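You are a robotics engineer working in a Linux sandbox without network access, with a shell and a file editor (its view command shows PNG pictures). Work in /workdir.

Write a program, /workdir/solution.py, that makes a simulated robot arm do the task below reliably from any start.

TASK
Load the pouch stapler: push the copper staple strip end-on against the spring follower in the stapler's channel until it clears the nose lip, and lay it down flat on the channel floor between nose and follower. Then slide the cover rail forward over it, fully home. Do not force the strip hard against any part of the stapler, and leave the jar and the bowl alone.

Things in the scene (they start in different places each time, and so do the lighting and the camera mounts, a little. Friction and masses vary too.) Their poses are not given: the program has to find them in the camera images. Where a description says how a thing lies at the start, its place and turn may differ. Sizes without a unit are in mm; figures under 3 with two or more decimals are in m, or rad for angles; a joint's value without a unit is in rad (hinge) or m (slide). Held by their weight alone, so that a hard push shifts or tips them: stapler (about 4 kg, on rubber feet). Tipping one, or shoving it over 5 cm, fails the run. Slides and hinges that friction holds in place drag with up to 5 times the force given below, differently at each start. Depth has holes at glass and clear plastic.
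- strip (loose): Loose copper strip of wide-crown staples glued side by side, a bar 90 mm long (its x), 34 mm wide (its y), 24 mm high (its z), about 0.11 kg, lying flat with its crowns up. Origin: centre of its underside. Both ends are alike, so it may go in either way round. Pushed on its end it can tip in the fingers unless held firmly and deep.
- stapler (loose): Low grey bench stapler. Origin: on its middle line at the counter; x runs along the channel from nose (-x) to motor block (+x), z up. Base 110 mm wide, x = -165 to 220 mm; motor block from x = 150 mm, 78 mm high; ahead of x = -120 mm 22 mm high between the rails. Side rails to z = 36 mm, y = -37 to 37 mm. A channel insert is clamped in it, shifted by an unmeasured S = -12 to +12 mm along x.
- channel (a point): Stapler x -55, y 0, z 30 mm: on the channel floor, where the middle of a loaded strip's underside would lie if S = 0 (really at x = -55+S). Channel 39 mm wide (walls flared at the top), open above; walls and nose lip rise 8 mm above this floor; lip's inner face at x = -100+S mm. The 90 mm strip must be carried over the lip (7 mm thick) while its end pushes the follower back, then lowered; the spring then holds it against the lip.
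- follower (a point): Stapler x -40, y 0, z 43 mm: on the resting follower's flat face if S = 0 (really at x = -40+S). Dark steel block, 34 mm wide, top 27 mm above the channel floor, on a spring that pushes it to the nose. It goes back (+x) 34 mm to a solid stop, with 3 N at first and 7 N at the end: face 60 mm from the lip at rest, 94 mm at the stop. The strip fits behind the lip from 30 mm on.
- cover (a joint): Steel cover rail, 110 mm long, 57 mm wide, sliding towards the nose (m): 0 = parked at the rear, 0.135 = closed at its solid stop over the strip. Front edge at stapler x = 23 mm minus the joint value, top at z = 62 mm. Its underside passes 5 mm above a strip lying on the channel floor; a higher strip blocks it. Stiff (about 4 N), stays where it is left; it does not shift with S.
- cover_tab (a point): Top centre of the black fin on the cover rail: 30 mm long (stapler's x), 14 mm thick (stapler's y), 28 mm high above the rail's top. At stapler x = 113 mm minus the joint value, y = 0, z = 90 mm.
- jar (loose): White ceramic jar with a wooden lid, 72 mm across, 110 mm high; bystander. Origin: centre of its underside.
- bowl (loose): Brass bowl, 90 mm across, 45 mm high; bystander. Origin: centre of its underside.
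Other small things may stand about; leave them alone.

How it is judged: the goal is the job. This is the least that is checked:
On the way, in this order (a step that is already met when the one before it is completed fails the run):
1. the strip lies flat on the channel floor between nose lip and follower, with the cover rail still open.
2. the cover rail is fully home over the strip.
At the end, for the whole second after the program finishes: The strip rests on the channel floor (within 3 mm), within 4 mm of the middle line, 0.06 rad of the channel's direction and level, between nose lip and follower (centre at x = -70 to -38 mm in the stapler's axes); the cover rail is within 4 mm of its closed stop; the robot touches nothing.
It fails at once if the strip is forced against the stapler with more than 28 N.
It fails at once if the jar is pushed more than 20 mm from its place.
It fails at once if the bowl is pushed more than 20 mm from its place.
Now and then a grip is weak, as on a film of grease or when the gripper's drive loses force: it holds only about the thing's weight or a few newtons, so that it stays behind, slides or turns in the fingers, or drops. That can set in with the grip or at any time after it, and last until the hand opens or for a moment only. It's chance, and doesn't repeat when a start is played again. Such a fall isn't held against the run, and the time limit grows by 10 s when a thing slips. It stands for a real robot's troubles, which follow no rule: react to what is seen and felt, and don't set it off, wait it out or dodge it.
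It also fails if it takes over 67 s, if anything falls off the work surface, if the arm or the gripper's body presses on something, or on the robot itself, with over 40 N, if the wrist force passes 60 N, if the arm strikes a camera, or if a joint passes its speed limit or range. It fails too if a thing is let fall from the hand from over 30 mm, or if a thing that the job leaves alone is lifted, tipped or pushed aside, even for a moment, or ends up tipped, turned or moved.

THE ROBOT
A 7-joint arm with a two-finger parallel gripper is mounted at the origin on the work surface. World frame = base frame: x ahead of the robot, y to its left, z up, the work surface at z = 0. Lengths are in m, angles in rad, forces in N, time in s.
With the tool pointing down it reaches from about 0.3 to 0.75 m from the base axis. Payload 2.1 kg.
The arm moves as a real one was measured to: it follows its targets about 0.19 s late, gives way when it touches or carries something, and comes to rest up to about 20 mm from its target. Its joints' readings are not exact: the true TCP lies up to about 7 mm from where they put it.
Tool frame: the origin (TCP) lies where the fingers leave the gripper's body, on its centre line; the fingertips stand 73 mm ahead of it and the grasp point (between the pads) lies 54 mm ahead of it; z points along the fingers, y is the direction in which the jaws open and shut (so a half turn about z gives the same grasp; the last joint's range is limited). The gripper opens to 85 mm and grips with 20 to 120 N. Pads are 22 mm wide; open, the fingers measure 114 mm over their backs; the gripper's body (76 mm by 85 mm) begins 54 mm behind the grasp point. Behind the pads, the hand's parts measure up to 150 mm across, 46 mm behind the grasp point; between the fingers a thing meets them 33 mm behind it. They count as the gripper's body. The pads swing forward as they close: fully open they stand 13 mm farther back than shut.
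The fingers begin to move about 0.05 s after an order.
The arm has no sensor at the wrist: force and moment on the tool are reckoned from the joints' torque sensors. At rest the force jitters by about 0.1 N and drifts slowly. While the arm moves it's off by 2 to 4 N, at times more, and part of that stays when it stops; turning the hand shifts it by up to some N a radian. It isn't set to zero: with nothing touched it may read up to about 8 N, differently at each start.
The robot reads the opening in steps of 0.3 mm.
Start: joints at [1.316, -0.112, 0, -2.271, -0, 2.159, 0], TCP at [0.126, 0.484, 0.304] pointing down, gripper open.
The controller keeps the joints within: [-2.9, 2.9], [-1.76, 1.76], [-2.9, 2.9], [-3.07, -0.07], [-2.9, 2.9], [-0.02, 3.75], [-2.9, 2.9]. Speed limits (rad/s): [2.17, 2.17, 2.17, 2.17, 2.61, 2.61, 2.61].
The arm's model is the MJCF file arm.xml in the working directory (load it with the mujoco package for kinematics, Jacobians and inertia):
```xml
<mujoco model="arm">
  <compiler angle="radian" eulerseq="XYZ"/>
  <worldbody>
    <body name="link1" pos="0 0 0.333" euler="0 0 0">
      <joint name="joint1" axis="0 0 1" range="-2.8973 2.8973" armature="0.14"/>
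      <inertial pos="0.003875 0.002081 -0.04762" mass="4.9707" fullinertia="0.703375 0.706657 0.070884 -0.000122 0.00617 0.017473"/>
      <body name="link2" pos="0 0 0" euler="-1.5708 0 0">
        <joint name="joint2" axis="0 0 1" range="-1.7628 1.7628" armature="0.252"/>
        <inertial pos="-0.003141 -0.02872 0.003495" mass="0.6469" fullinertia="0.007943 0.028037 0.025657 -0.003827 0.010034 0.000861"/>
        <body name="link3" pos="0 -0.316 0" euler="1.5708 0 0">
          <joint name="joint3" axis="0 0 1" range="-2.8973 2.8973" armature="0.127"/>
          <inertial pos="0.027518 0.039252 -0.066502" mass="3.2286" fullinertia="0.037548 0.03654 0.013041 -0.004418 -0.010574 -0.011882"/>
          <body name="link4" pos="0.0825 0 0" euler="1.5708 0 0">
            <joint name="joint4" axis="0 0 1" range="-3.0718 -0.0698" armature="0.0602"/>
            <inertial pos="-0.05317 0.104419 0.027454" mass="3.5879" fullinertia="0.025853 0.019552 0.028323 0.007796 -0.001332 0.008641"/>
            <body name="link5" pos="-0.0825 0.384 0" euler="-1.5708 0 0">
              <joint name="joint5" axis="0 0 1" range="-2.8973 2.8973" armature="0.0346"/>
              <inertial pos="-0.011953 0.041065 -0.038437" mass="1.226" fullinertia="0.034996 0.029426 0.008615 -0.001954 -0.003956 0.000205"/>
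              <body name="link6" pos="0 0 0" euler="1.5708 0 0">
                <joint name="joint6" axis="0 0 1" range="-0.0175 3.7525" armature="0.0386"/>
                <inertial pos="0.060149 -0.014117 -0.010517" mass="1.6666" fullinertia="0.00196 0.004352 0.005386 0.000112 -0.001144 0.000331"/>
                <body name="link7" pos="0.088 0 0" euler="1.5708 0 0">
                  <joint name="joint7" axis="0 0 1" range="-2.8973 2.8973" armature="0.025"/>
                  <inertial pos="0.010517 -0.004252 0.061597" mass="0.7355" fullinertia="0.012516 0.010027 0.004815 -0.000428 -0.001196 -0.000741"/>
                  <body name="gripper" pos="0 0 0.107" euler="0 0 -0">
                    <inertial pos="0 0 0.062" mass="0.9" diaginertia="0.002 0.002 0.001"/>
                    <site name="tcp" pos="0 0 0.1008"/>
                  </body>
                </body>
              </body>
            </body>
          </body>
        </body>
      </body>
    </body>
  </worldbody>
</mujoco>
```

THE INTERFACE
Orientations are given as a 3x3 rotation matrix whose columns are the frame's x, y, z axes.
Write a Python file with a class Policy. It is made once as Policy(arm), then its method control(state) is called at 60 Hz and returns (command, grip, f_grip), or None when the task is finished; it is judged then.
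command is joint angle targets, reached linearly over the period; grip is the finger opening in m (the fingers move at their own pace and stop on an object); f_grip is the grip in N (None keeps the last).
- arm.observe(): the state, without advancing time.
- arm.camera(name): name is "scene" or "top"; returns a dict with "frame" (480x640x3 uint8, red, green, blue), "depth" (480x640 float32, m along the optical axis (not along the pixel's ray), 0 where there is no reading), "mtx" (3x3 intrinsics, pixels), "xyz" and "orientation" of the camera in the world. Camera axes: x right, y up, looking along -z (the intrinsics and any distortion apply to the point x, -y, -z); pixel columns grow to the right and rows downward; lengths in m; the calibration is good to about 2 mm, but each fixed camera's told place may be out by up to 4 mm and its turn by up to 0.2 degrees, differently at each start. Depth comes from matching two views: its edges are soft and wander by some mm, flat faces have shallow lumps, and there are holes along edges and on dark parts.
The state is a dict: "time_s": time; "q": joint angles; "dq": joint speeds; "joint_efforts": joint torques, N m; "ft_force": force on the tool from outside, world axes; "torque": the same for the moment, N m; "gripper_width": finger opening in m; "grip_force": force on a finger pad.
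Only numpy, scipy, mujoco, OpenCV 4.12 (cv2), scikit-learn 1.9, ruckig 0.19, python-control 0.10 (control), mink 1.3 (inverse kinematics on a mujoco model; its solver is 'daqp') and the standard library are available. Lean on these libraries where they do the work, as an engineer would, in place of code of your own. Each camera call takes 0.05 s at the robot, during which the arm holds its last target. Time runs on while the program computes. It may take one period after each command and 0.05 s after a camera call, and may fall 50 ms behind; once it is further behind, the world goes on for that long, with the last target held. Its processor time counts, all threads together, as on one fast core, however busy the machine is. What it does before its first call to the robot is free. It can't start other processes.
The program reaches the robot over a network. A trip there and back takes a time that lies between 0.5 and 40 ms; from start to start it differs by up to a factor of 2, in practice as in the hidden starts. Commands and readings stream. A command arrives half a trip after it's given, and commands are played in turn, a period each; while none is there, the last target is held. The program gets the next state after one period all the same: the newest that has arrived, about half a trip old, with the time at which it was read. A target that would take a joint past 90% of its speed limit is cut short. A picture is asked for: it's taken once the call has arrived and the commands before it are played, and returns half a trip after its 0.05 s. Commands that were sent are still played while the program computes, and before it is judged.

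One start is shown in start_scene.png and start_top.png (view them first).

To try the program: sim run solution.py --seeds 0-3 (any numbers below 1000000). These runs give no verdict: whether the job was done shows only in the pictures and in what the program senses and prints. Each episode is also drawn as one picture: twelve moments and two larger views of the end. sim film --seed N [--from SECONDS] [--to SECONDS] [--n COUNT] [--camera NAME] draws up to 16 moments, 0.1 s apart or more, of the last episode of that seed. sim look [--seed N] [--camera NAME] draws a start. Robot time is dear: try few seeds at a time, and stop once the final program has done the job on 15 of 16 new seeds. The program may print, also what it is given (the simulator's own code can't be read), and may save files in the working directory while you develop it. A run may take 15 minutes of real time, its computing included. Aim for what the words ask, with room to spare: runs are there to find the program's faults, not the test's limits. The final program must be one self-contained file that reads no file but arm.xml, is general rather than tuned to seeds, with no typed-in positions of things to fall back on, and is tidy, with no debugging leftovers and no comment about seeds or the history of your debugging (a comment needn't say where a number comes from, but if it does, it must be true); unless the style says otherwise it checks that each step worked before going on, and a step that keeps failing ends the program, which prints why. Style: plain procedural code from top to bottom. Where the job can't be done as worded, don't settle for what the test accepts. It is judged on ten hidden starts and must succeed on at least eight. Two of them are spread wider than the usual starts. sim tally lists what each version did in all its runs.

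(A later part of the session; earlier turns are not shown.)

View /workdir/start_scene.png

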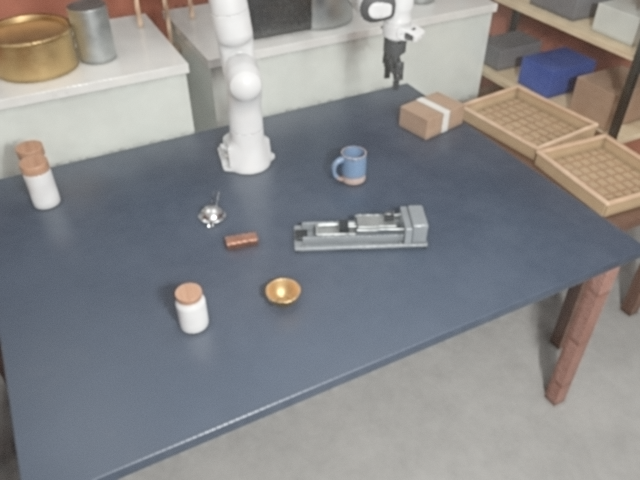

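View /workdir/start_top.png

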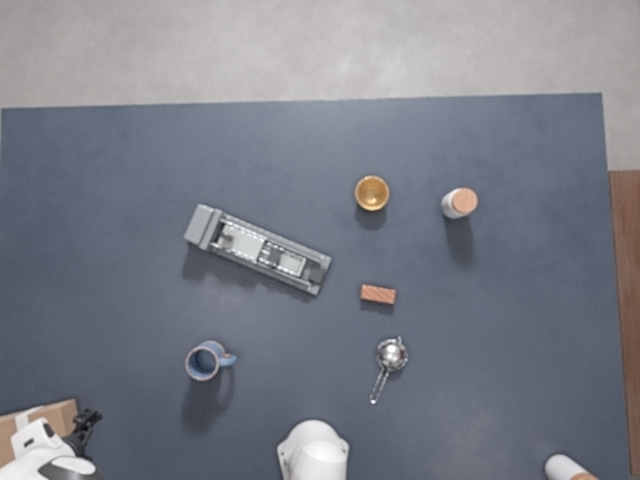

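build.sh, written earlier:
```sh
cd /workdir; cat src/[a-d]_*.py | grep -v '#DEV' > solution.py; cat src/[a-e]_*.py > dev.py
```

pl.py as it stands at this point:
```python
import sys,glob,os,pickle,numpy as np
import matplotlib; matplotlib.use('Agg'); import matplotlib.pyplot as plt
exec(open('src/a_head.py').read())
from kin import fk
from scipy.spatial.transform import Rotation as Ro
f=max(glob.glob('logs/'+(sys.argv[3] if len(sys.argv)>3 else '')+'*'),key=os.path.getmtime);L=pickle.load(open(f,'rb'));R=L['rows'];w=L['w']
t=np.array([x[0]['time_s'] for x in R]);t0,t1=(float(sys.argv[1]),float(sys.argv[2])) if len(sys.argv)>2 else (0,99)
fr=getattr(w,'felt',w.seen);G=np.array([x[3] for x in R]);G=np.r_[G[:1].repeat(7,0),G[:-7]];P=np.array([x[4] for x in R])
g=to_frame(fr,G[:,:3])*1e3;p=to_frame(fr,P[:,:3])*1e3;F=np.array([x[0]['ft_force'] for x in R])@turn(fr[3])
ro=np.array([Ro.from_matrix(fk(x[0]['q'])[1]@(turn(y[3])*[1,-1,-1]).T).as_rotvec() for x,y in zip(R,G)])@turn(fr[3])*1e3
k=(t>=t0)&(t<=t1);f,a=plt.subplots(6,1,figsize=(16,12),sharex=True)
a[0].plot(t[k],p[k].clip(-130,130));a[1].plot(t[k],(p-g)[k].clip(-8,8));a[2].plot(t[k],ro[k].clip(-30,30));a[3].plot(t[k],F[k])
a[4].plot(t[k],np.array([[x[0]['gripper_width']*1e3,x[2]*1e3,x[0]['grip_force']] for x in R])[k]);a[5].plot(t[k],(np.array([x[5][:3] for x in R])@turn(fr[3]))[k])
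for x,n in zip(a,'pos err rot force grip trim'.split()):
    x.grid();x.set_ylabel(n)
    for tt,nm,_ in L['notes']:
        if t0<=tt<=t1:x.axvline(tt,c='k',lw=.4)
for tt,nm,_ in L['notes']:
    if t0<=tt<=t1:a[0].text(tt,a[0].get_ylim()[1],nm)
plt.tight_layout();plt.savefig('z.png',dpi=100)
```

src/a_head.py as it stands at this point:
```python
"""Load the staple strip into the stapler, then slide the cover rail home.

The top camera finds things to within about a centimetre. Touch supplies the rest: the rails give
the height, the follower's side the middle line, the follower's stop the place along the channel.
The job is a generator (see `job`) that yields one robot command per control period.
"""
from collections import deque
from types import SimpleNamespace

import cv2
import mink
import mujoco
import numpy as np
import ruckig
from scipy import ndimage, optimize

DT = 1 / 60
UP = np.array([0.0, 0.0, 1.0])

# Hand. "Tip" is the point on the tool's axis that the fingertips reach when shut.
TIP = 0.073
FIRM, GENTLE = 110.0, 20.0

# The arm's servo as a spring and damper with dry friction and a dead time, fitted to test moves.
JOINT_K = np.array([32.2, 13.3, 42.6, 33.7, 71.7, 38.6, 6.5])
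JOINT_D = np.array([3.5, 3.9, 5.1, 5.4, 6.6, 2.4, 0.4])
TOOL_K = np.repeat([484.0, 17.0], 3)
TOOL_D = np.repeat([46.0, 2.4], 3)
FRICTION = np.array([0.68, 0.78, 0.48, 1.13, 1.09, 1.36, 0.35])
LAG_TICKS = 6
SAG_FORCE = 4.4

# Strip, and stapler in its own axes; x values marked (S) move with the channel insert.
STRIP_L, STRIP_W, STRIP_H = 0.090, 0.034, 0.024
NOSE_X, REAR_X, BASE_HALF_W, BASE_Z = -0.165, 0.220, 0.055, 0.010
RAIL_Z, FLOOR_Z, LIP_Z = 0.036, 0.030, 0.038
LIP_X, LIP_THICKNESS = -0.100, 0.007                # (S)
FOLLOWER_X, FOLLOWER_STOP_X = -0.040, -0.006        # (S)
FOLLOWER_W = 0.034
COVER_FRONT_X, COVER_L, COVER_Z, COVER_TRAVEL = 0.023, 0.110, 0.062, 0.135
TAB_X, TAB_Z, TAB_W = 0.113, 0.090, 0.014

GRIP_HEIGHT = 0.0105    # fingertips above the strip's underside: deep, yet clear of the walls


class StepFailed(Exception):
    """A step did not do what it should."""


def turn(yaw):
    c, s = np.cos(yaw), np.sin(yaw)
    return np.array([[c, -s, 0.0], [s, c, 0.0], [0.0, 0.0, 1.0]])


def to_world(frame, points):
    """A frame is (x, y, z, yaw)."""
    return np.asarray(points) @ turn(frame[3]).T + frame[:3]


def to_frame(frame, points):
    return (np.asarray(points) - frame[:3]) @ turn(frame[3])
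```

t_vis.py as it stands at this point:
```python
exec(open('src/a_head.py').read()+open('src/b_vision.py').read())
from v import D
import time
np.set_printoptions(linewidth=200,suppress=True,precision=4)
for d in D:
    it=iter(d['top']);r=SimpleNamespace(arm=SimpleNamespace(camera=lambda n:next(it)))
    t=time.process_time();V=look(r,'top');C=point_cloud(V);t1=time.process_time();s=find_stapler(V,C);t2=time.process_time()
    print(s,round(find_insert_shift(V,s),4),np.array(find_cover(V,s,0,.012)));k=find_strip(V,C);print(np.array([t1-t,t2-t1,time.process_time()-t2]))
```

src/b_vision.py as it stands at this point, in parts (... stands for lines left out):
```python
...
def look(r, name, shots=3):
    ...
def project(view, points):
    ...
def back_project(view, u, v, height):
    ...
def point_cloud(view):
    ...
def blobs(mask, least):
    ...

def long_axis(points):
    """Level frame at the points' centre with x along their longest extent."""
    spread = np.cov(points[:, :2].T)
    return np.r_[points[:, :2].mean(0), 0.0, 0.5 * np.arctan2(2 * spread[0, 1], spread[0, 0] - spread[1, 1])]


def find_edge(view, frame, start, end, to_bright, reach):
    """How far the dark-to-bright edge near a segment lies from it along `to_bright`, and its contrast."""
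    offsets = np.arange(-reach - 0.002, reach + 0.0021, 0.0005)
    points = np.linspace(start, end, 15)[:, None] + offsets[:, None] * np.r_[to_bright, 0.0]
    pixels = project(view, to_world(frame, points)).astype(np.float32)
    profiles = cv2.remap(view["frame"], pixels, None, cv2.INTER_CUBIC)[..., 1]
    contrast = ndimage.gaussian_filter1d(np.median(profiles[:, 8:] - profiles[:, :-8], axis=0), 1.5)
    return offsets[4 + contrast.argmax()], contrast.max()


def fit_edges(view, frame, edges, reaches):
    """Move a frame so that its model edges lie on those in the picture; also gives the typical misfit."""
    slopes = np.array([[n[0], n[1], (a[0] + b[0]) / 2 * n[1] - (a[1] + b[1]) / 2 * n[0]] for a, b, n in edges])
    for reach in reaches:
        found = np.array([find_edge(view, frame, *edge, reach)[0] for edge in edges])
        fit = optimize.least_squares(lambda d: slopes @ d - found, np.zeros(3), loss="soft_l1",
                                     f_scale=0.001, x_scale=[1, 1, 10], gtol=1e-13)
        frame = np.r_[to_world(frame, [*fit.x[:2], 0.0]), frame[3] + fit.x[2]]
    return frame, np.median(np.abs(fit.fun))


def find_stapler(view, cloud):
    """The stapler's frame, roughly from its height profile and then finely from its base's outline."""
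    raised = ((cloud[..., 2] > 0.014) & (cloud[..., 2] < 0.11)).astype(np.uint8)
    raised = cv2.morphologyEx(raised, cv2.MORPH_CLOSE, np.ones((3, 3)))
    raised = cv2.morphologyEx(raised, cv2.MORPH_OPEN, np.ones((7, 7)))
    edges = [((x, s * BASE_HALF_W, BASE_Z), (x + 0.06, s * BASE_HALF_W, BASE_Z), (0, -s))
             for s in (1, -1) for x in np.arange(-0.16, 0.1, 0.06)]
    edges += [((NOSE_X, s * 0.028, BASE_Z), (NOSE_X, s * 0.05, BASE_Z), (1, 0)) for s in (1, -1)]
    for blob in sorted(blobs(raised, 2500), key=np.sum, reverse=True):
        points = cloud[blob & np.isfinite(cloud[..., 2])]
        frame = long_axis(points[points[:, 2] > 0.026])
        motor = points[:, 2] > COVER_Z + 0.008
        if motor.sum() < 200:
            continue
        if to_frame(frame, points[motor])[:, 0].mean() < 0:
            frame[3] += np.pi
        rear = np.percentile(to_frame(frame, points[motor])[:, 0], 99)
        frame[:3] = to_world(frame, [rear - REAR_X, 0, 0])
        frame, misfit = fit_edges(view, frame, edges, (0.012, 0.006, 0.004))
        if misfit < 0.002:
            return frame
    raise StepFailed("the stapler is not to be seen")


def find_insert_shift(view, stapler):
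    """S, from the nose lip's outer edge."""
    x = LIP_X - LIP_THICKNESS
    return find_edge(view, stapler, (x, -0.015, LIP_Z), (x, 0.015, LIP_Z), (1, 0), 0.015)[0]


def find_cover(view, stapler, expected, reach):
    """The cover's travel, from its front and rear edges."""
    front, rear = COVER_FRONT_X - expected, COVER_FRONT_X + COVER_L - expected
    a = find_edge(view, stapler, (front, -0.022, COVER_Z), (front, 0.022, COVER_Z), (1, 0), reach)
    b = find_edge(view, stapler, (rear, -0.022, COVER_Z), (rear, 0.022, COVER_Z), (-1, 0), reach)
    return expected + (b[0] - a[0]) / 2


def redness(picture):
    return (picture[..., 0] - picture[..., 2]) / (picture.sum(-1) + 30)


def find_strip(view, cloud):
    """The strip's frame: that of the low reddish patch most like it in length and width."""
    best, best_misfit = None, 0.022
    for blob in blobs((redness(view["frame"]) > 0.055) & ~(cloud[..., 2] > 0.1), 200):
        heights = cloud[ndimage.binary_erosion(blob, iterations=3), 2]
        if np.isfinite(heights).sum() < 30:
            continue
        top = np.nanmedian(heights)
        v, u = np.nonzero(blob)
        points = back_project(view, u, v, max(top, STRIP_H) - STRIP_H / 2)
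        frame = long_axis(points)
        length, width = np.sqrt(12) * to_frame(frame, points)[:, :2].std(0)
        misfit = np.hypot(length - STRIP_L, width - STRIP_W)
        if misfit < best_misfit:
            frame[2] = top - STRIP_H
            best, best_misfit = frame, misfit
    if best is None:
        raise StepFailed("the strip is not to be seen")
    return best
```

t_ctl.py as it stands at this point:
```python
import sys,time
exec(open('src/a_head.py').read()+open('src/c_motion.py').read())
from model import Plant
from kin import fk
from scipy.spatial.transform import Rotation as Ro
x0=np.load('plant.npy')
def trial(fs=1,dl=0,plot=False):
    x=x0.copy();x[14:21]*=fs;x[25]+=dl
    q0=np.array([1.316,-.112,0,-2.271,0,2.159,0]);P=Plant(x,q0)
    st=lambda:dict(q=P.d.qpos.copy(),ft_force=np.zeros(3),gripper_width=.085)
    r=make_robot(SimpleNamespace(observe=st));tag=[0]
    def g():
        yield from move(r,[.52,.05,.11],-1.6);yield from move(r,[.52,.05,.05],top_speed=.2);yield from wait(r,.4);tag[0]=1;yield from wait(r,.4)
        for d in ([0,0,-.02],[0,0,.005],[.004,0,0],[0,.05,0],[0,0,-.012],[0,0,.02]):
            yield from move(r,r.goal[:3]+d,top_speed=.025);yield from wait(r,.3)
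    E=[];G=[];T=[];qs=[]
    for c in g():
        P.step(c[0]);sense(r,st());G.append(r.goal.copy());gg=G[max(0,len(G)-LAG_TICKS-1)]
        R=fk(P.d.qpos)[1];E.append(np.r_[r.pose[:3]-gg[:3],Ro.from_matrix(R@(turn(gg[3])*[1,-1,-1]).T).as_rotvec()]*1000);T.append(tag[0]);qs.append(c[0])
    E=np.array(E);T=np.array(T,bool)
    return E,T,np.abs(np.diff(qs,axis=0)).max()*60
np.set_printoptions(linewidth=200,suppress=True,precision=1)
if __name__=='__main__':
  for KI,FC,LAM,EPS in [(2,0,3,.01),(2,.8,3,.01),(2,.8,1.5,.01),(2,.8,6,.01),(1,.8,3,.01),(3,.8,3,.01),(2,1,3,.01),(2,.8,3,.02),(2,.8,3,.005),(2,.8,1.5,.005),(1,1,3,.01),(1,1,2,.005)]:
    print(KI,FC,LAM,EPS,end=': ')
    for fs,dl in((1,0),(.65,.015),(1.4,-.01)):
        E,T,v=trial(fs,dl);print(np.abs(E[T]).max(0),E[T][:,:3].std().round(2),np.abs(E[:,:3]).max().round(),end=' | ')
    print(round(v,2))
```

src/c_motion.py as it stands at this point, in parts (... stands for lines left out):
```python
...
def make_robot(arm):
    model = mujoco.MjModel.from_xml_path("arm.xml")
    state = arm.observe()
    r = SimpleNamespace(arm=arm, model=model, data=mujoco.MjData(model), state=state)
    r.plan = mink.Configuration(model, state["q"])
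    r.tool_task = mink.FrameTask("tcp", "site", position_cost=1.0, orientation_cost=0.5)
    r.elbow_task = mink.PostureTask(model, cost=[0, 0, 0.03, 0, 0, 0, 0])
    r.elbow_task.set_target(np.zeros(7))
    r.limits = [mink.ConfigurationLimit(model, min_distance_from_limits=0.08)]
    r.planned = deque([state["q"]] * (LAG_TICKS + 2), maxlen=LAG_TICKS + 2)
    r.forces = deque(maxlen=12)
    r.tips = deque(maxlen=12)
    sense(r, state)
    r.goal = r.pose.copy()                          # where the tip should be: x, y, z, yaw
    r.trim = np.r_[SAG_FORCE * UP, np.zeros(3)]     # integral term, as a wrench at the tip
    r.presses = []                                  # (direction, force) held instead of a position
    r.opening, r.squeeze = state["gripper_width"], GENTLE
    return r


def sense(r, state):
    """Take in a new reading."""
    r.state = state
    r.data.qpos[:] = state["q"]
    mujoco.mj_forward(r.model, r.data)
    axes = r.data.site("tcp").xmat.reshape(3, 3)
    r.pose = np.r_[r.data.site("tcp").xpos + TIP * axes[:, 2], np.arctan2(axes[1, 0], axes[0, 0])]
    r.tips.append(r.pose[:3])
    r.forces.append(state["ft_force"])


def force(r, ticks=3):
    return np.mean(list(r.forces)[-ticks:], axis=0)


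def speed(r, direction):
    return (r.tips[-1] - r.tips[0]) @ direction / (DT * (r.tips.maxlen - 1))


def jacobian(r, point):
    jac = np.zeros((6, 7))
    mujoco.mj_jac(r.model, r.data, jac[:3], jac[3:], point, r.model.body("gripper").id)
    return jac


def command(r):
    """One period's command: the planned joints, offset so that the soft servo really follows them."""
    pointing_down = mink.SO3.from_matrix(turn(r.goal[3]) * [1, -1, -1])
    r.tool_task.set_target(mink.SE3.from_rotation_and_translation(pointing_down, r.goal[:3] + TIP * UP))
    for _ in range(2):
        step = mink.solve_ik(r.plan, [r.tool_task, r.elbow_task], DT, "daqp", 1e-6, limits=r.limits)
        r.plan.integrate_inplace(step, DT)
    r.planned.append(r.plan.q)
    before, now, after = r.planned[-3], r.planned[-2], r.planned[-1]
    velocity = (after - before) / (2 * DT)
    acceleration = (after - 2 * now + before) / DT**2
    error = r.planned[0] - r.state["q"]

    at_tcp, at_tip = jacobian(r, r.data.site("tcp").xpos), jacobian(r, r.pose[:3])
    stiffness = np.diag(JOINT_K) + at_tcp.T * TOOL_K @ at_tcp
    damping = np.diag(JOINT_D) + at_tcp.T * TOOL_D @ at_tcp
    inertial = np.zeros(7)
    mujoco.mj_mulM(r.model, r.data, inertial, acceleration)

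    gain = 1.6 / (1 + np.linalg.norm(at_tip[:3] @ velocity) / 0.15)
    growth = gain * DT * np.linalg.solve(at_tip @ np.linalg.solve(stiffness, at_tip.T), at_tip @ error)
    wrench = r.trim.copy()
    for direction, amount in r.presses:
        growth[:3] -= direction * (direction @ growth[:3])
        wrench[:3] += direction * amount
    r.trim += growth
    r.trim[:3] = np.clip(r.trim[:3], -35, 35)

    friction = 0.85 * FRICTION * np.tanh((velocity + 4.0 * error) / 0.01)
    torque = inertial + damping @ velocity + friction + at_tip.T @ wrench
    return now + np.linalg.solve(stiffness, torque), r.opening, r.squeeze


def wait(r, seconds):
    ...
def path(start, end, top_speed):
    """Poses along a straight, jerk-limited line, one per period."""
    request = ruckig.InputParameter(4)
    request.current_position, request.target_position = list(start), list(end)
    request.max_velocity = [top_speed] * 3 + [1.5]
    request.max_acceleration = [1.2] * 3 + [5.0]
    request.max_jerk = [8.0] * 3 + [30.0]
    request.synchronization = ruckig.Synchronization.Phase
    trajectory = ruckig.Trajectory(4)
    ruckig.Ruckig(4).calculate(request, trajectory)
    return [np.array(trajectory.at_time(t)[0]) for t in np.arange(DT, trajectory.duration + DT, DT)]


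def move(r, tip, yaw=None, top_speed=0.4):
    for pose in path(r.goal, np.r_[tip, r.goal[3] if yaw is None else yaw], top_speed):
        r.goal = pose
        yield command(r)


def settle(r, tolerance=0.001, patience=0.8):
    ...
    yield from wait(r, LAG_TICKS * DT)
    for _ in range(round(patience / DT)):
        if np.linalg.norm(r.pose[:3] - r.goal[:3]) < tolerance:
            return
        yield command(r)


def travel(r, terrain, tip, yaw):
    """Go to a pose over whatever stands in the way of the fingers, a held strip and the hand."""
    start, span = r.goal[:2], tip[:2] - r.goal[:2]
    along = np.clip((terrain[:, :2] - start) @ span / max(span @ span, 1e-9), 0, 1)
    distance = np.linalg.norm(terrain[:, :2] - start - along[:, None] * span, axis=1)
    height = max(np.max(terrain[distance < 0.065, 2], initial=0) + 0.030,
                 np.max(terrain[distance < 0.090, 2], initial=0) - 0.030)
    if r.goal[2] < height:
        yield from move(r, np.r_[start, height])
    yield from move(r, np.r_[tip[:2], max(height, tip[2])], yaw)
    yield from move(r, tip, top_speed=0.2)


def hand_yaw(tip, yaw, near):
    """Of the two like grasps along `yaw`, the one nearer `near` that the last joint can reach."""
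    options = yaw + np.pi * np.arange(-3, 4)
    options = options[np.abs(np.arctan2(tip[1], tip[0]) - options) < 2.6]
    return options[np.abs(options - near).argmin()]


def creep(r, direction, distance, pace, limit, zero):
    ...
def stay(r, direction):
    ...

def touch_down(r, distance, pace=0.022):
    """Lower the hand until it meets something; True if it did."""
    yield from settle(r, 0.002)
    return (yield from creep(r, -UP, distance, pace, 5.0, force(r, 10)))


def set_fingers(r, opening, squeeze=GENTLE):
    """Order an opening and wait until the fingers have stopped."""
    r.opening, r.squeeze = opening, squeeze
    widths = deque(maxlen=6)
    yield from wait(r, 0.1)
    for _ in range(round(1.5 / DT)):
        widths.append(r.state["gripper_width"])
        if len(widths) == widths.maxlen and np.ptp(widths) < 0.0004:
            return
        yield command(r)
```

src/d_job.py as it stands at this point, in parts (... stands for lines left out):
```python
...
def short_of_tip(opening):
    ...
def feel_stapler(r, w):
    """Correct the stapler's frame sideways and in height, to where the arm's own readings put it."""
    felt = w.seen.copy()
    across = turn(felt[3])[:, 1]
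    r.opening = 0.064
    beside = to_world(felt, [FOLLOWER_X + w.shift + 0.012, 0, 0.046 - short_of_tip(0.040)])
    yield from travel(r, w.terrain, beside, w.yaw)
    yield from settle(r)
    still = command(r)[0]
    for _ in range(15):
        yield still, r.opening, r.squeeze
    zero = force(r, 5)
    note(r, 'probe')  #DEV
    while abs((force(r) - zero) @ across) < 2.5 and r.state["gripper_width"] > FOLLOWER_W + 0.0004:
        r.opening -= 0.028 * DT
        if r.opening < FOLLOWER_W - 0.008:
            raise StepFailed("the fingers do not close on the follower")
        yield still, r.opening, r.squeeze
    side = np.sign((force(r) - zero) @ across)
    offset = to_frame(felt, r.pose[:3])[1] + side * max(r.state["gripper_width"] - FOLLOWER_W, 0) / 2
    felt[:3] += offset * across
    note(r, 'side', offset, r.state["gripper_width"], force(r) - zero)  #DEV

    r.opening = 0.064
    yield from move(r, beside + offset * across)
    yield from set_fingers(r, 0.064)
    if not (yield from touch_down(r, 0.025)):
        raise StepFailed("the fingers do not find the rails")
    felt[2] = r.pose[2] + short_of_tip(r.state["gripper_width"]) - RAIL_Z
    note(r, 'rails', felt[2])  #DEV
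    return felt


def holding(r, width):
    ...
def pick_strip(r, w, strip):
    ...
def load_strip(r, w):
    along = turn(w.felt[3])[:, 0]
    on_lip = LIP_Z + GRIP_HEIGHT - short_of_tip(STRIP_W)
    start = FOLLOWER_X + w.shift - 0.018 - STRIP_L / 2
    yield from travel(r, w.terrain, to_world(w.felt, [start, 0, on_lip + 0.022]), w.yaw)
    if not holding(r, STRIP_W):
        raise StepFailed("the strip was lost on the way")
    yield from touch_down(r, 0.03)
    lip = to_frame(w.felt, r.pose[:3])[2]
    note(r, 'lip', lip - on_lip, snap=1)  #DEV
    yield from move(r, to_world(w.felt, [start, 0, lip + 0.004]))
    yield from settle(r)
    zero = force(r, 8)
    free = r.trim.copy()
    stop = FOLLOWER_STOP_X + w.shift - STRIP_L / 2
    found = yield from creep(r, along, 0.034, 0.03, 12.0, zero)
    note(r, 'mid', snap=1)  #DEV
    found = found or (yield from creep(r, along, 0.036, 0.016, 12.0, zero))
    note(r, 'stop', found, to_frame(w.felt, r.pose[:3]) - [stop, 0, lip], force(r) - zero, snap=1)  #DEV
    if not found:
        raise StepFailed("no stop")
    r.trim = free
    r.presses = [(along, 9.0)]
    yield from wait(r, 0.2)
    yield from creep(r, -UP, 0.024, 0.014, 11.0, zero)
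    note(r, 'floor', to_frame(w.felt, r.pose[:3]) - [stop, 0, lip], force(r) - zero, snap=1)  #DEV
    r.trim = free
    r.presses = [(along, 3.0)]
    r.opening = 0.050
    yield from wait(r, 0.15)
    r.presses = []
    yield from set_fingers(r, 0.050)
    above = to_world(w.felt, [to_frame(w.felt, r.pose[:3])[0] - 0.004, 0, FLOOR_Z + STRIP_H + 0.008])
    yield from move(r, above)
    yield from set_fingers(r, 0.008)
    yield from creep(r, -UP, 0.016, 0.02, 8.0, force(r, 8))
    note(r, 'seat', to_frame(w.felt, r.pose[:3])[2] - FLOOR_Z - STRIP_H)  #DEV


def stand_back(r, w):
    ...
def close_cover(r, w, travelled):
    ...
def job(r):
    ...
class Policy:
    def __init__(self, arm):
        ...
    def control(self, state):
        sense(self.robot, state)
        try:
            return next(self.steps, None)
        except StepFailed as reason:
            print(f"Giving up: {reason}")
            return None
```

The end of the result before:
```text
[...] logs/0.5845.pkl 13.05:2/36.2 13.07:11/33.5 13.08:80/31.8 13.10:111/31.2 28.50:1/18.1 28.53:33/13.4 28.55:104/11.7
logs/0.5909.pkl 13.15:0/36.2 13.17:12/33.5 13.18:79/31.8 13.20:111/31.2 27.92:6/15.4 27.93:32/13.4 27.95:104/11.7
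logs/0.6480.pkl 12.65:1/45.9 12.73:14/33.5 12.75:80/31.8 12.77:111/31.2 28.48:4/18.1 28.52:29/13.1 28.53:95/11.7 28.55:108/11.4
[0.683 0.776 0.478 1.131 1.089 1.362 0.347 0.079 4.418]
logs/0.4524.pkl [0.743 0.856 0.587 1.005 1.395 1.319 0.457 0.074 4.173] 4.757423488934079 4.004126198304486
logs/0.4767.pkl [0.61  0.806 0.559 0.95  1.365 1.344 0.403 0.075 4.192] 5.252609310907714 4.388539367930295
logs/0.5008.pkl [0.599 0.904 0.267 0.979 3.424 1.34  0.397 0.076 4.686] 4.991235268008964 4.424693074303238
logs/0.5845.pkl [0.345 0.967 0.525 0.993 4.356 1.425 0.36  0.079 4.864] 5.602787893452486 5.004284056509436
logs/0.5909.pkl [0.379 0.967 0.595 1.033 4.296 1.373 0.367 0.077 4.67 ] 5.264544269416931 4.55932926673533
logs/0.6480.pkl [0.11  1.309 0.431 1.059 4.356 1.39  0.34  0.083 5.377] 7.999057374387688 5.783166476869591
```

```bash
cd /workdir; python - <<'E'
s=open('src/a_head.py').read()
s=s.replace("FRICTION = np.array([0.68, 0.78, 0.48, 1.13, 1.09, 1.36, 0.35])","FRICTION = np.array([0.68, 0.90, 0.55, 1.08, 1.30, 1.36, 0.38])")
s=s.replace("FIRM, GENTLE = 110.0, 20.0","FIRM, GENTLE = 110.0, 20.0      # grip forces")
s=s.replace("GRIP_HEIGHT = 0.0105    # fingertips above the strip's underside: deep, yet clear of the walls\n",
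"""GRIP_HEIGHT = 0.011     # fingertips above the strip's underside: deep, yet clear of the walls
STRIP_OPENING = 0.058   # room for aiming errors, yet narrow enough to fit beside the stapler
""")
open('src/a_head.py','w').write(s)

s=open('src/b_vision.py').read()
i=s.index("def find_edge");j=s.index("def fit_edges")
s=s[:i]+'''def find_edge(view, frame, start, end, to_bright, reach):
    """How far the dark-to-bright edge near a segment lies from it, along `to_bright`."""
    offsets = np.arange(-reach - 0.002, reach + 0.0021, 0.0005)
    points = np.linspace(start, end, 15)[:, None] + offsets[:, None] * np.r_[to_bright, 0.0]
    pixels = project(view, to_world(frame, points)).astype(np.float32)
    profiles = cv2.remap(view["frame"], pixels, None, cv2.INTER_CUBIC)[..., 1]
    contrast = ndimage.gaussian_filter1d(np.median(profiles[:, 8:] - profiles[:, :-8], axis=0), 1.5)
    return offsets[4 + contrast.argmax()]


'''+s[j:]
s=s.replace("find_edge(view, frame, *edge, reach)[0]","find_edge(view, frame, *edge, reach)").replace("(1, 0), 0.015)[0]","(1, 0), 0.015)")
s=s.replace("""    edges = [((x, s * BASE_HALF_W, BASE_Z), (x + 0.06, s * BASE_HALF_W, BASE_Z), (0, -s))
             for s in (1, -1) for x in np.arange(-0.16, 0.1, 0.06)]
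    edges += [((NOSE_X, s * 0.028, BASE_Z), (NOSE_X, s * 0.05, BASE_Z), (1, 0)) for s in (1, -1)]
""","").replace("fit_edges(view, frame, edges, (0.012","fit_edges(view, frame, SIDE_EDGES + NOSE_EDGES, (0.012")
i=s.index("def find_cover");j=s.index("def redness")
s=s[:i]+'''def find_cover(view, stapler, expected):
    """The cover's travel, from its two ends; taken against the nose in case the stapler has shifted."""
    nose = np.mean([find_edge(view, stapler, *edge, 0.015) for edge in NOSE_EDGES])
    x = COVER_FRONT_X + nose - expected
    front = find_edge(view, stapler, (x, -0.022, COVER_Z), (x, 0.022, COVER_Z), (1, 0), 0.015)
    x += COVER_L
    rear = find_edge(view, stapler, (x, -0.022, COVER_Z), (x, 0.022, COVER_Z), (-1, 0), 0.015)
    return expected + (rear - front) / 2


'''+s[j:]
s=s.replace('''    if best is None:
        raise StepFailed("the strip is not to be seen")
''','').replace('''most like it in length and width."""''','''most like it in length and width, or None."""''')
s=s.replace("        top = np.nanmedian(heights)\n","        top = max(np.nanmedian(heights), STRIP_H)\n").replace("max(top, STRIP_H) - STRIP_H / 2","top - STRIP_H / 2")
open('src/b_vision.py','w').write(s)
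s=open('src/a_head.py').read()
s=s.replace("TAB_X, TAB_Z, TAB_W = 0.113, 0.090, 0.014\n","""TAB_X, TAB_Z, TAB_L, TAB_W = 0.113, 0.090, 0.030, 0.014

# The base's outline as (start, end, direction of the bright side).
SIDE_EDGES = [((x, s * BASE_HALF_W, BASE_Z), (x + 0.06, s * BASE_HALF_W, BASE_Z), (0, -s))
              for s in (1, -1) for x in np.arange(-0.16, 0.1, 0.06)]
NOSE_EDGES = [((NOSE_X, s * 0.028, BASE_Z), (NOSE_X, s * 0.05, BASE_Z), (1, 0)) for s in (1, -1)]
""").replace("TIP = 0.073\n","TIP, PAD_W = 0.073, 0.022\n")
open('src/a_head.py','w').write(s)

s=open('src/c_motion.py').read()
s=s.replace("    r.tips = deque(maxlen=12)\n","").replace("    r.tips.append(r.pose[:3])\n","")
i=s.index("def speed");j=s.index("def jacobian");s=s[:i]+s[j:]
s=s.replace("0.85 * FRICTION","0.88 * FRICTION").replace("4.0 * error","5.0 * error")
s=s.replace("request.max_velocity = [top_speed] * 3 + [1.5]","request.max_velocity = [top_speed] * 3 + [1.2]").replace("top_speed=0.4","top_speed=0.35")
s=s.replace("distance < 0.065, 2], initial=0) + 0.030","distance < 0.053, 2], initial=0) + 0.034")
i=s.index("def travel");j=s.index("def hand_yaw")
s=s[:i]+'''def clear_height(r, terrain, tip):
    """The tip height at which fingers, a held strip and the wider hand above pass over the way to `tip`."""
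    start, span = r.goal[:2], tip[:2] - r.goal[:2]
    along = np.clip((terrain[:, :2] - start) @ span / max(span @ span, 1e-9), 0, 1)
    distance = np.linalg.norm(terrain[:, :2] - start - along[:, None] * span, axis=1)
    return max(np.max(terrain[distance < 0.053, 2], initial=0) + 0.034,
               np.max(terrain[distance < 0.085, 2], initial=0) - 0.030)


def rise(r, height):
    if r.goal[2] < height:
        yield from move(r, np.r_[r.goal[:2], height])


def travel(r, terrain, tip, yaw):
    """Go up, over and down to a pose."""
    height = clear_height(r, terrain, tip)
    yield from rise(r, height)
    yield from move(r, np.r_[tip[:2], max(height, tip[2])], yaw)
    yield from move(r, tip, top_speed=0.2)


'''+s[j:]
i=s.index("def creep");j=s.index("def set_fingers")
s=s[:i]+'''def creep(r, direction, distance, pace, limit, zero, until=lambda: False):
    """Advance slowly; stop pushing and return True if the resistance passes `limit` or `until` holds."""
    start, trim = r.goal, r.trim.copy()
    for tick in range(round(distance / (pace * DT)) + 2 * LAG_TICKS):
        r.goal = start + np.r_[direction, 0] * min(pace * DT * tick * min(tick / 8, 1), distance)
        yield command(r)
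        if (zero - force(r)) @ direction > limit or until():
            r.goal += np.r_[direction, 0] * (direction @ (r.pose[:3] - r.goal[:3]))
            r.trim = trim
            return True
    return False


def touch_down(r, distance, pace=0.022):
    """Lower the hand until it meets something; True if it did."""
    yield from settle(r, 0.002, 0.5)
    return (yield from creep(r, -UP, distance, pace, 5.0, force(r, 10)))


'''+s[j:]
open('src/c_motion.py','w').write(s)
E
cat > src/d_job.py <<'E'
# ---------------------------------------------------------------- the job
# `w` is what is known of the scene. `w.seen` is the stapler's frame by the top camera, `w.felt` the
# same frame by the arm's own readings; their difference corrects whatever else the camera finds.

def short_of_tip(opening):
    """How far the fingertips stand back from the tip; the pads swing forward on links as they close."""
    return 0.0572 - np.sqrt(0.0575**2 - (opening / 2 - 0.0057)**2)


def holding(r, width):
    """Whether the fingers are shut on a thing this wide; they flex a little under load."""
    return -0.005 < r.state["gripper_width"] - width < 0.002


def keep_trying(tries, step, *arguments):
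    """Run a step until it works; its last failure ends the job."""
    for left in reversed(range(tries)):
        try:
            return (yield from step(*arguments))
        except StepFailed as reason:
            if not left:
                raise
            print(f"Trying again: {reason}")


def survey(r):
    """Find the stapler, its parts, the strip and everything that stands in the way."""
    yield command(r)
    view = look(r, "top")
    cloud = point_cloud(view)
    w = SimpleNamespace(seen=find_stapler(view, cloud), strip=find_strip(view, cloud), start=r.goal.copy())
    if w.strip is None:
        raise StepFailed("the strip is not to be seen")
    w.free_spot = w.strip.copy()
    w.shift = find_insert_shift(view, w.seen)
    w.cover = find_cover(view, w.seen, 0.0)
    w.along, w.across = turn(w.seen[3]).T[:2]
    w.yaw = hand_yaw(w.seen, w.seen[3], np.arctan2(w.seen[1], w.seen[0]))
    cloud[..., 2] = cv2.medianBlur(np.nan_to_num(cloud[..., 2]).astype(np.float32), 3)
    w.terrain = cloud[(cloud[..., 2] > 0.012) & (cloud[..., 2] < 0.15) & np.isfinite(cloud[..., 0])][::2]
    note(r, 'seen', w.seen, w.shift, w.strip, w.cover, w.yaw, w=w)  #DEV
    return w


def feel_stapler(r, w):
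    """Find the middle line by closing the fingers until one meets the follower, the height on the rails."""
    r.opening = 0.068
    astride = to_world(w.seen, [FOLLOWER_X + w.shift + 0.012, 0, LIP_Z + 0.009])
    yield from travel(r, w.terrain, astride, w.yaw)
    yield from settle(r, 0.0015, 0.5)
    still = command(r)[0]   # the force reading is only fine while the arm is at rest
    for _ in range(15):
        yield still, r.opening, r.squeeze
    zero = force(r, 5)
    while abs((force(r) - zero) @ w.across) < 2.5 and r.state["gripper_width"] > FOLLOWER_W + 0.0004:
        if r.opening < FOLLOWER_W - 0.008:
            raise StepFailed("the fingers do not close on the follower")
        r.opening -= 0.03 * DT
        yield still, r.opening, r.squeeze
    side = np.sign((force(r) - zero) @ w.across)
    offset = to_frame(w.seen, r.pose[:3])[1] + side * max(r.state["gripper_width"] - FOLLOWER_W, 0) / 2
    note(r, 'side', offset, r.state["gripper_width"], (force(r) - zero) @ w.across, r.state["grip_force"])  #DEV
    if abs(offset) > 0.014:
        raise StepFailed("the follower is not where the camera saw it")

    r.opening = 0.064
    yield from move(r, astride + offset * w.across)
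    yield from set_fingers(r, r.opening)
    touched = yield from touch_down(r, 0.028)
    level = r.pose[2] + short_of_tip(r.state["gripper_width"]) - RAIL_Z
    note(r, 'rails', level)  #DEV
    if not touched or abs(level) > 0.010:
        raise StepFailed("the fingers do not find the rails")
    w.felt = w.seen + np.r_[offset * w.across + level * UP, 0]


def stand_back(r, w):
    """Hover over the stapler's rear, where the top camera sees past the arm, and look."""
    over = to_world(w.felt, [TAB_X, 0, TAB_Z + 0.03])
    yield from rise(r, over[2])
    yield from travel(r, w.terrain, over, w.yaw)
    yield from wait(r, 0.1)
    return look(r, "top", 2)


def look_for_strip(r, w):
    """Find the strip afresh; if the arm hides it, from where the arm started."""
    view = yield from stand_back(r, w)
    w.strip = find_strip(view, point_cloud(view))
    if w.strip is None:
        yield from travel(r, w.terrain, w.start[:3], w.start[3])
        view = look(r, "top")
        w.strip = find_strip(view, point_cloud(view))
    if w.strip is None:
        raise StepFailed("the strip is not to be seen")
    note(r, 'strip', to_frame(w.seen, w.strip[:3]) - [w.shift - .055, 0, FLOOR_Z], np.sin(w.strip[3] - w.seen[3]), w.strip)  #DEV


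def seen_in_channel(w):
    x, y, z = to_frame(w.seen, w.strip[:3]) - [LIP_X + w.shift + STRIP_L / 2, 0, FLOOR_Z]
    return abs(x) < 0.009 and abs(y) < 0.007 and abs(z) < 0.008 and abs(np.sin(w.strip[3] - w.seen[3])) < 0.15


def grip_strip(r, underside):
    """Come down astride the strip and grip it; step aside if a finger lands on something."""
    depth = underside + GRIP_HEIGHT - short_of_tip(STRIP_W)
    above = r.goal[:3].copy()
    for aside in (0.0, 0.007, -0.007):
        yield from move(r, above + aside * turn(r.goal[3])[:, 1])
        blocked = yield from touch_down(r, max(above[2] - depth, 0), 0.03)
        if not blocked or r.pose[2] < depth + 0.003:
            break
        yield from rise(r, above[2])
    else:
        raise StepFailed("there is no room for the fingers beside the strip")
    if blocked:
        yield from rise(r, r.pose[2] + short_of_tip(STRIP_OPENING))
    yield from settle(r, 0.001, 0.5)
    yield from set_fingers(r, 0.0, FIRM)
    note(r, 'gripped', r.state["gripper_width"], r.state["grip_force"], r.pose[2] - depth, blocked, aside)  #DEV
    if not holding(r, STRIP_W):
        width = r.state["gripper_width"]
        yield from set_fingers(r, STRIP_OPENING)
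        raise StepFailed(f"the fingers shut to {width * 1000:.0f} mm, not on a strip lying flat")


def put_down(r, w):
    """Lay the held strip on the counter where it first lay, allowing for its hanging askew."""
    tip = to_world(w.free_spot + w.felt - w.seen, [0, 0, 0.05])
    yield from travel(r, w.terrain, tip, hand_yaw(tip, w.free_spot[3], r.goal[3]))
    yield from touch_down(r, 0.048, 0.03)
    yield from set_fingers(r, STRIP_OPENING)
    note(r, 'put down', r.pose[2] - w.felt[2])  #DEV


def pick_strip(r, w):
    """Take the strip by its middle. One that lies on something is first laid flat and gripped anew."""
    if not 0.28 < np.hypot(*w.strip[:2]) < 0.77:
        raise StepFailed("the strip lies out of reach")
    propped = w.strip[2] > 0.0045
    strip = w.strip * [1, 1, propped, 1] + w.felt - w.seen
    tip = to_world(strip, [0, 0, STRIP_H + 0.002])
    yield from rise(r, clear_height(r, w.terrain, tip))
    r.opening, r.squeeze = STRIP_OPENING, GENTLE
    yield from travel(r, w.terrain, tip + propped * 0.008 * UP, hand_yaw(tip, strip[3], w.yaw))
    yield from grip_strip(r, strip[2])
    if propped:
        yield from rise(r, strip[2] + 0.045)
        if not holding(r, STRIP_W):
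            raise StepFailed("the strip stayed behind")
        yield from put_down(r, w)
        yield from grip_strip(r, w.felt[2])


def carry_strip(r, w):
    """Bring the strip over the lip, short of the follower, and check by touch that it still sits right."""
    on_lip = LIP_Z + GRIP_HEIGHT - short_of_tip(STRIP_W)
    tip = to_world(w.felt, [FOLLOWER_X + w.shift - 0.018 - STRIP_L / 2, 0, on_lip + 0.024])
    yield from rise(r, clear_height(r, w.terrain, tip))
    if not holding(r, STRIP_W):
        raise StepFailed("the strip stayed behind")
    if r.state["grip_force"] < FIRM / 2:
        raise StepFailed("the grip has gone slack")
    yield from travel(r, w.terrain, tip, w.yaw)
    if holding(r, STRIP_W):
        yield from touch_down(r, 0.030)
    if not holding(r, STRIP_W):
        raise StepFailed("the strip was lost on the way")
    note(r, 'lip', to_frame(w.felt, r.pose[:3])[2] - on_lip, r.state["grip_force"])  #DEV
    if abs(to_frame(w.felt, r.pose[:3])[2] - on_lip) > 0.004:
        raise StepFailed("the strip has shifted in the fingers")
    lip = r.pose[2]
    yield from move(r, np.r_[tip[:2], lip + 0.004])
    yield from settle(r)
    return lip


def insert_strip(r, w, lip):
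    """Push the follower to its stop, lower the strip behind the lip, ease it back onto the lip, let go."""
    def lost():
        return not holding(r, STRIP_W)

    zero, unloaded = force(r, 8), r.trim.copy()
    if not (yield from creep(r, w.along, 0.034, 0.03, 12.0, zero, lost)):
        yield from creep(r, w.along, 0.038, 0.017, 12.0, zero, lost)
    note(r, 'stop', to_frame(w.felt, r.pose[:3] - lip * UP + w.felt[2] * UP) - [FOLLOWER_STOP_X + w.shift - STRIP_L / 2, 0, 0], (force(r) - zero) @ w.along, r.state["grip_force"])  #DEV
    r.trim = unloaded.copy()
    if lost():
        raise StepFailed("the strip slid out of the fingers")

    r.goal[:3] += w.along * (w.along @ (r.pose[:3] - r.goal[:3]))
    r.presses = [(w.along, 9.0)]
    floor = lip - (LIP_Z - FLOOR_Z)
    yield from wait(r, 0.15)
    yield from creep(r, -UP, 0.024, 0.014, 10.0, zero, lambda: r.pose[2] < floor + 0.0006)
    lowered = r.pose[2] < floor + 0.004
    note(r, 'floor', to_frame(w.felt, r.pose[:3] - floor * UP + w.felt[2] * UP) - [FOLLOWER_STOP_X + w.shift - STRIP_L / 2, 0, 0], (force(r) - zero) @ turn(w.felt[3]))  #DEV

    # Let go only once the fingers no longer hold the spring, or it would shoot a badly placed strip out.
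    r.presses = []
    deepest = r.pose[:3] @ w.along
    yield from creep(r, -w.along, FOLLOWER_STOP_X - FOLLOWER_X + 0.002, 0.022, 3.5, zero)
    caught = deepest - r.pose[:3] @ w.along < 0.008
    note(r, 'eased', deepest - r.pose[:3] @ w.along, (force(r) - zero) @ turn(w.felt[3]))  #DEV
    r.trim = unloaded
    yield from wait(r, 0.1)
    yield from set_fingers(r, 0.050)
    if not (lowered and caught):
        raise StepFailed("the strip did not go down behind the lip")


def press_strip(r, w):
    """Press the strip onto the floor with the fingertips; True if its top is then at the right height."""
    top = to_world(w.felt, [LIP_X + w.shift + STRIP_L / 2, 0, FLOOR_Z + STRIP_H])
    yield from rise(r, top[2] + 0.009)
    r.opening = 0.008
    yield from move(r, top + 0.009 * UP)
    yield from set_fingers(r, r.opening)
    zero = force(r, 8)
    yield from creep(r, -UP, 0.025, 0.014, 10.0, zero,
                     lambda: r.pose[2] < top[2] + 0.0008 and (force(r) - zero)[2] > 4.0)
    note(r, 'seat', r.pose[2] - top[2], (force(r) - zero)[2])  #DEV
    return abs(r.pose[2] - top[2]) < 0.002


def load_strip(r, w):
    """One try at getting the strip from wherever it lies onto the channel floor."""
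    trouble = "the strip does not lie flat in the channel"
    seated = False
    try:
        yield from pick_strip(r, w)
        lip = yield from carry_strip(r, w)
        yield from insert_strip(r, w, lip)
        seated = yield from press_strip(r, w)
    except StepFailed as reason:
        trouble = str(reason)
        note(r, 'trouble', trouble)  #DEV
        if holding(r, STRIP_W):
            yield from put_down(r, w)
    yield from look_for_strip(r, w)
    if seen_in_channel(w) and not seated:
        yield from travel(r, w.terrain, w.strip[:3] + (STRIP_H + 0.02) * UP, w.yaw)
        seated = yield from press_strip(r, w)
        yield from look_for_strip(r, w)
    if not (seated and seen_in_channel(w)):
        raise StepFailed(trouble)


def close_cover(r, w):
    """One try at pulling the cover by its tab until it meets its stop."""
    def lost():
        return not holding(r, TAB_W)

    r.opening, r.squeeze = 0.040, GENTLE
    yield from travel(r, w.terrain, to_world(w.felt, [TAB_X - w.cover, 0, COVER_Z + 0.007]), w.yaw)
    yield from settle(r, 0.0015, 0.5)
    zero, unloaded, start = force(r, 8), r.trim.copy(), r.pose[:3] @ w.along
    yield from set_fingers(r, 0.0, FIRM)

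    r.presses = [(-UP, 1.0), (w.across, 0.0)]   # the slide guides the hand
    quick = COVER_TRAVEL - w.cover - 0.012
    stopped = quick > 0 and (yield from creep(r, -w.along, quick, 0.06, 28.0, zero, lost))
    if not stopped:
        drag = (force(r, 12) - zero) @ w.along if quick > 0.04 else 20.0
        note(r, 'drag', drag)  #DEV
        stopped = yield from creep(r, -w.along, 0.012 + 0.025, 0.018, min(drag + 7, 28.0), zero, lost)
    slipped = lost()
    w.cover += start - r.pose[:3] @ w.along - slipped * (TAB_L + PAD_W) / 2
    w.cover = np.clip(w.cover, 0, COVER_TRAVEL)
    note(r, 'home', stopped, slipped, w.cover, start - r.pose[:3] @ w.along, (force(r) - zero) @ turn(w.felt[3]))  #DEV
    r.goal[:3], r.trim, r.presses = r.pose[:3], unloaded, []
    yield from wait(r, 0.25)
    yield from set_fingers(r, 0.040)

    view = yield from stand_back(r, w)
    if w.cover > COVER_TRAVEL - 0.012:
        w.cover = find_cover(view, w.seen, COVER_TRAVEL)
    note(r, 'cover', w.cover)  #DEV
    if slipped:
        raise StepFailed("the cover's tab slid out of the fingers")
    if not stopped or w.cover < COVER_TRAVEL - 0.003:
        raise StepFailed("the cover is not against its stop")


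def job(r):
    w = yield from keep_trying(3, survey, r)
    yield from keep_trying(2, feel_stapler, r, w)
    yield from keep_trying(4, load_strip, r, w)
    yield from keep_trying(3, close_cover, r, w)
    print("Done: the strip is loaded and the cover is home.")


class Policy:
    def __init__(self, arm):
        self.robot = make_robot(arm)
        self.steps = job(self.robot)

    def control(self, state):
        sense(self.robot, state)
        try:
            return next(self.steps, None)
        except StepFailed as reason:
            print(f"Giving up: {reason}")
            return None
E
sh build.sh; sim run dev.py --seeds 9-10; python pl.py 0 99 0.6837
```

View /workdir/z.png

```text
seed 9: ran (33.59 s, 0.07 s of it while the program computed)
  peaks (forces smoothed over 0.04 s; joint_speed as a share of its limit): {'wrist_N': 14.89, 'joint_speed': 0.69}
  printed:
      0.0 seen [0.6836 0.144  0.     1.8371] 0.0045 [ 0.4411 -0.1402  0.0004 -0.1018] 0.007 -1.3045
      4.9 side 0.0022 0.0385 2.6512 2.8067
      6.2 rails 0.0035
     10.2 gripped 0.0305 112.3678 0.0019 False 0.0
     14.1 lip 0.0032 113.3346
     18.4 stop [-0.0014 -0.      0.0044] -12.3346 112.4095
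     19.5 floor [-0.0036  0.0017  0.0004] [-7.3711  1.0123  1.5198]
     20.2 eased 0.0033 [3.5443 2.2187 0.4258]
     22.6 seat 0.0001 4.0054
     24.6 strip [ 0.0018  0.0004 -0.0016] -0.006 [ 0.696   0.0969  0.0284 -1.2985]
     28.3 drag 8.0464
     29.8 home True False 0.135 0.1294 [15.1551  1.4699  3.0563]
     32.2 cover 0.1345
    Done: the strip is loaded and the cover is home.
    log 0.6836
seed 10: ran (51.57 s, 0.15 s of it while the program computed)
  peaks (forces smoothed over 0.04 s; joint_speed as a share of its limit): {'wrist_N': 14.56, 'joint_speed': 0.5}
  printed:
      0.0 seen [0.5164 0.0685 0.     1.2383] -0.001 [ 0.4078 -0.135   0.     -0.3723] 0.0018 1.2383
      4.3 side -0.0022 0.0389 -2.6769 1.6847
      5.6 rails 0.0024
     10.0 gripped 0.0308 110.71 0.002 False 0.0
     10.6 trouble the grip has gone slack
     13.1 put down 0.0098
     15.8 strip [-0.1722  0.0371 -0.03  ] -0.9997 [ 0.4069 -0.1351  0.     -0.3576]
    Trying again: the grip has gone slack
     19.7 gripped 0.0308 110.5193 0.0023 False 0.0
     20.3 trouble the grip has gone slack
     23.2 put down 0.0031
     25.9 strip [-0.1722  0.0373 -0.03  ] -0.9996 [ 0.4067 -0.1351  0.     -0.3618]
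    Trying again: the grip has gone slack
     29.8 gripped 0.0308 110.5593 0.0023 False 0.0
     33.5 lip 0.0013 112.1031
     37.3 stop [-0.0018  0.0005  0.003 ] -12.0537 110.9174
     38.4 floor [-0.0021 -0.      0.0005] [-6.7045  1.5125  2.3741]
     39.0 eased 0.0046 [ 3.5964 -0.2448 -2.8272]
     41.2 seat 0.0001 4.0717
     42.8 strip [ 0.0009  0.0008 -0.0001] 0.013 [0.4977 0.0167 0.0299 1.2513]
     46.6 drag 6.7459
     47.9 home True False 0.135 0.135 [14.0265  3.9258  0.5746]
     50.1 cover 0.136
    Done: the strip is loaded and the cover is home.
    log 0.5164
seed 9 drawn, picture: /workdir/pics/film_23_9.png
seed 10 drawn, picture: /workdir/pics/film_23_10.png
2 run
Traceback (most recent call last):
  File "/workdir/pl.py", line 6, in <module>
    f=max(glob.glob('logs/'+(sys.argv[3] if len(sys.argv)>3 else '')+'*'),key=os.path.getmtime);L=pickle.load(open(f,'rb'));R=L['rows'];w=L['w']
ValueError: max() iterable argument is empty
```

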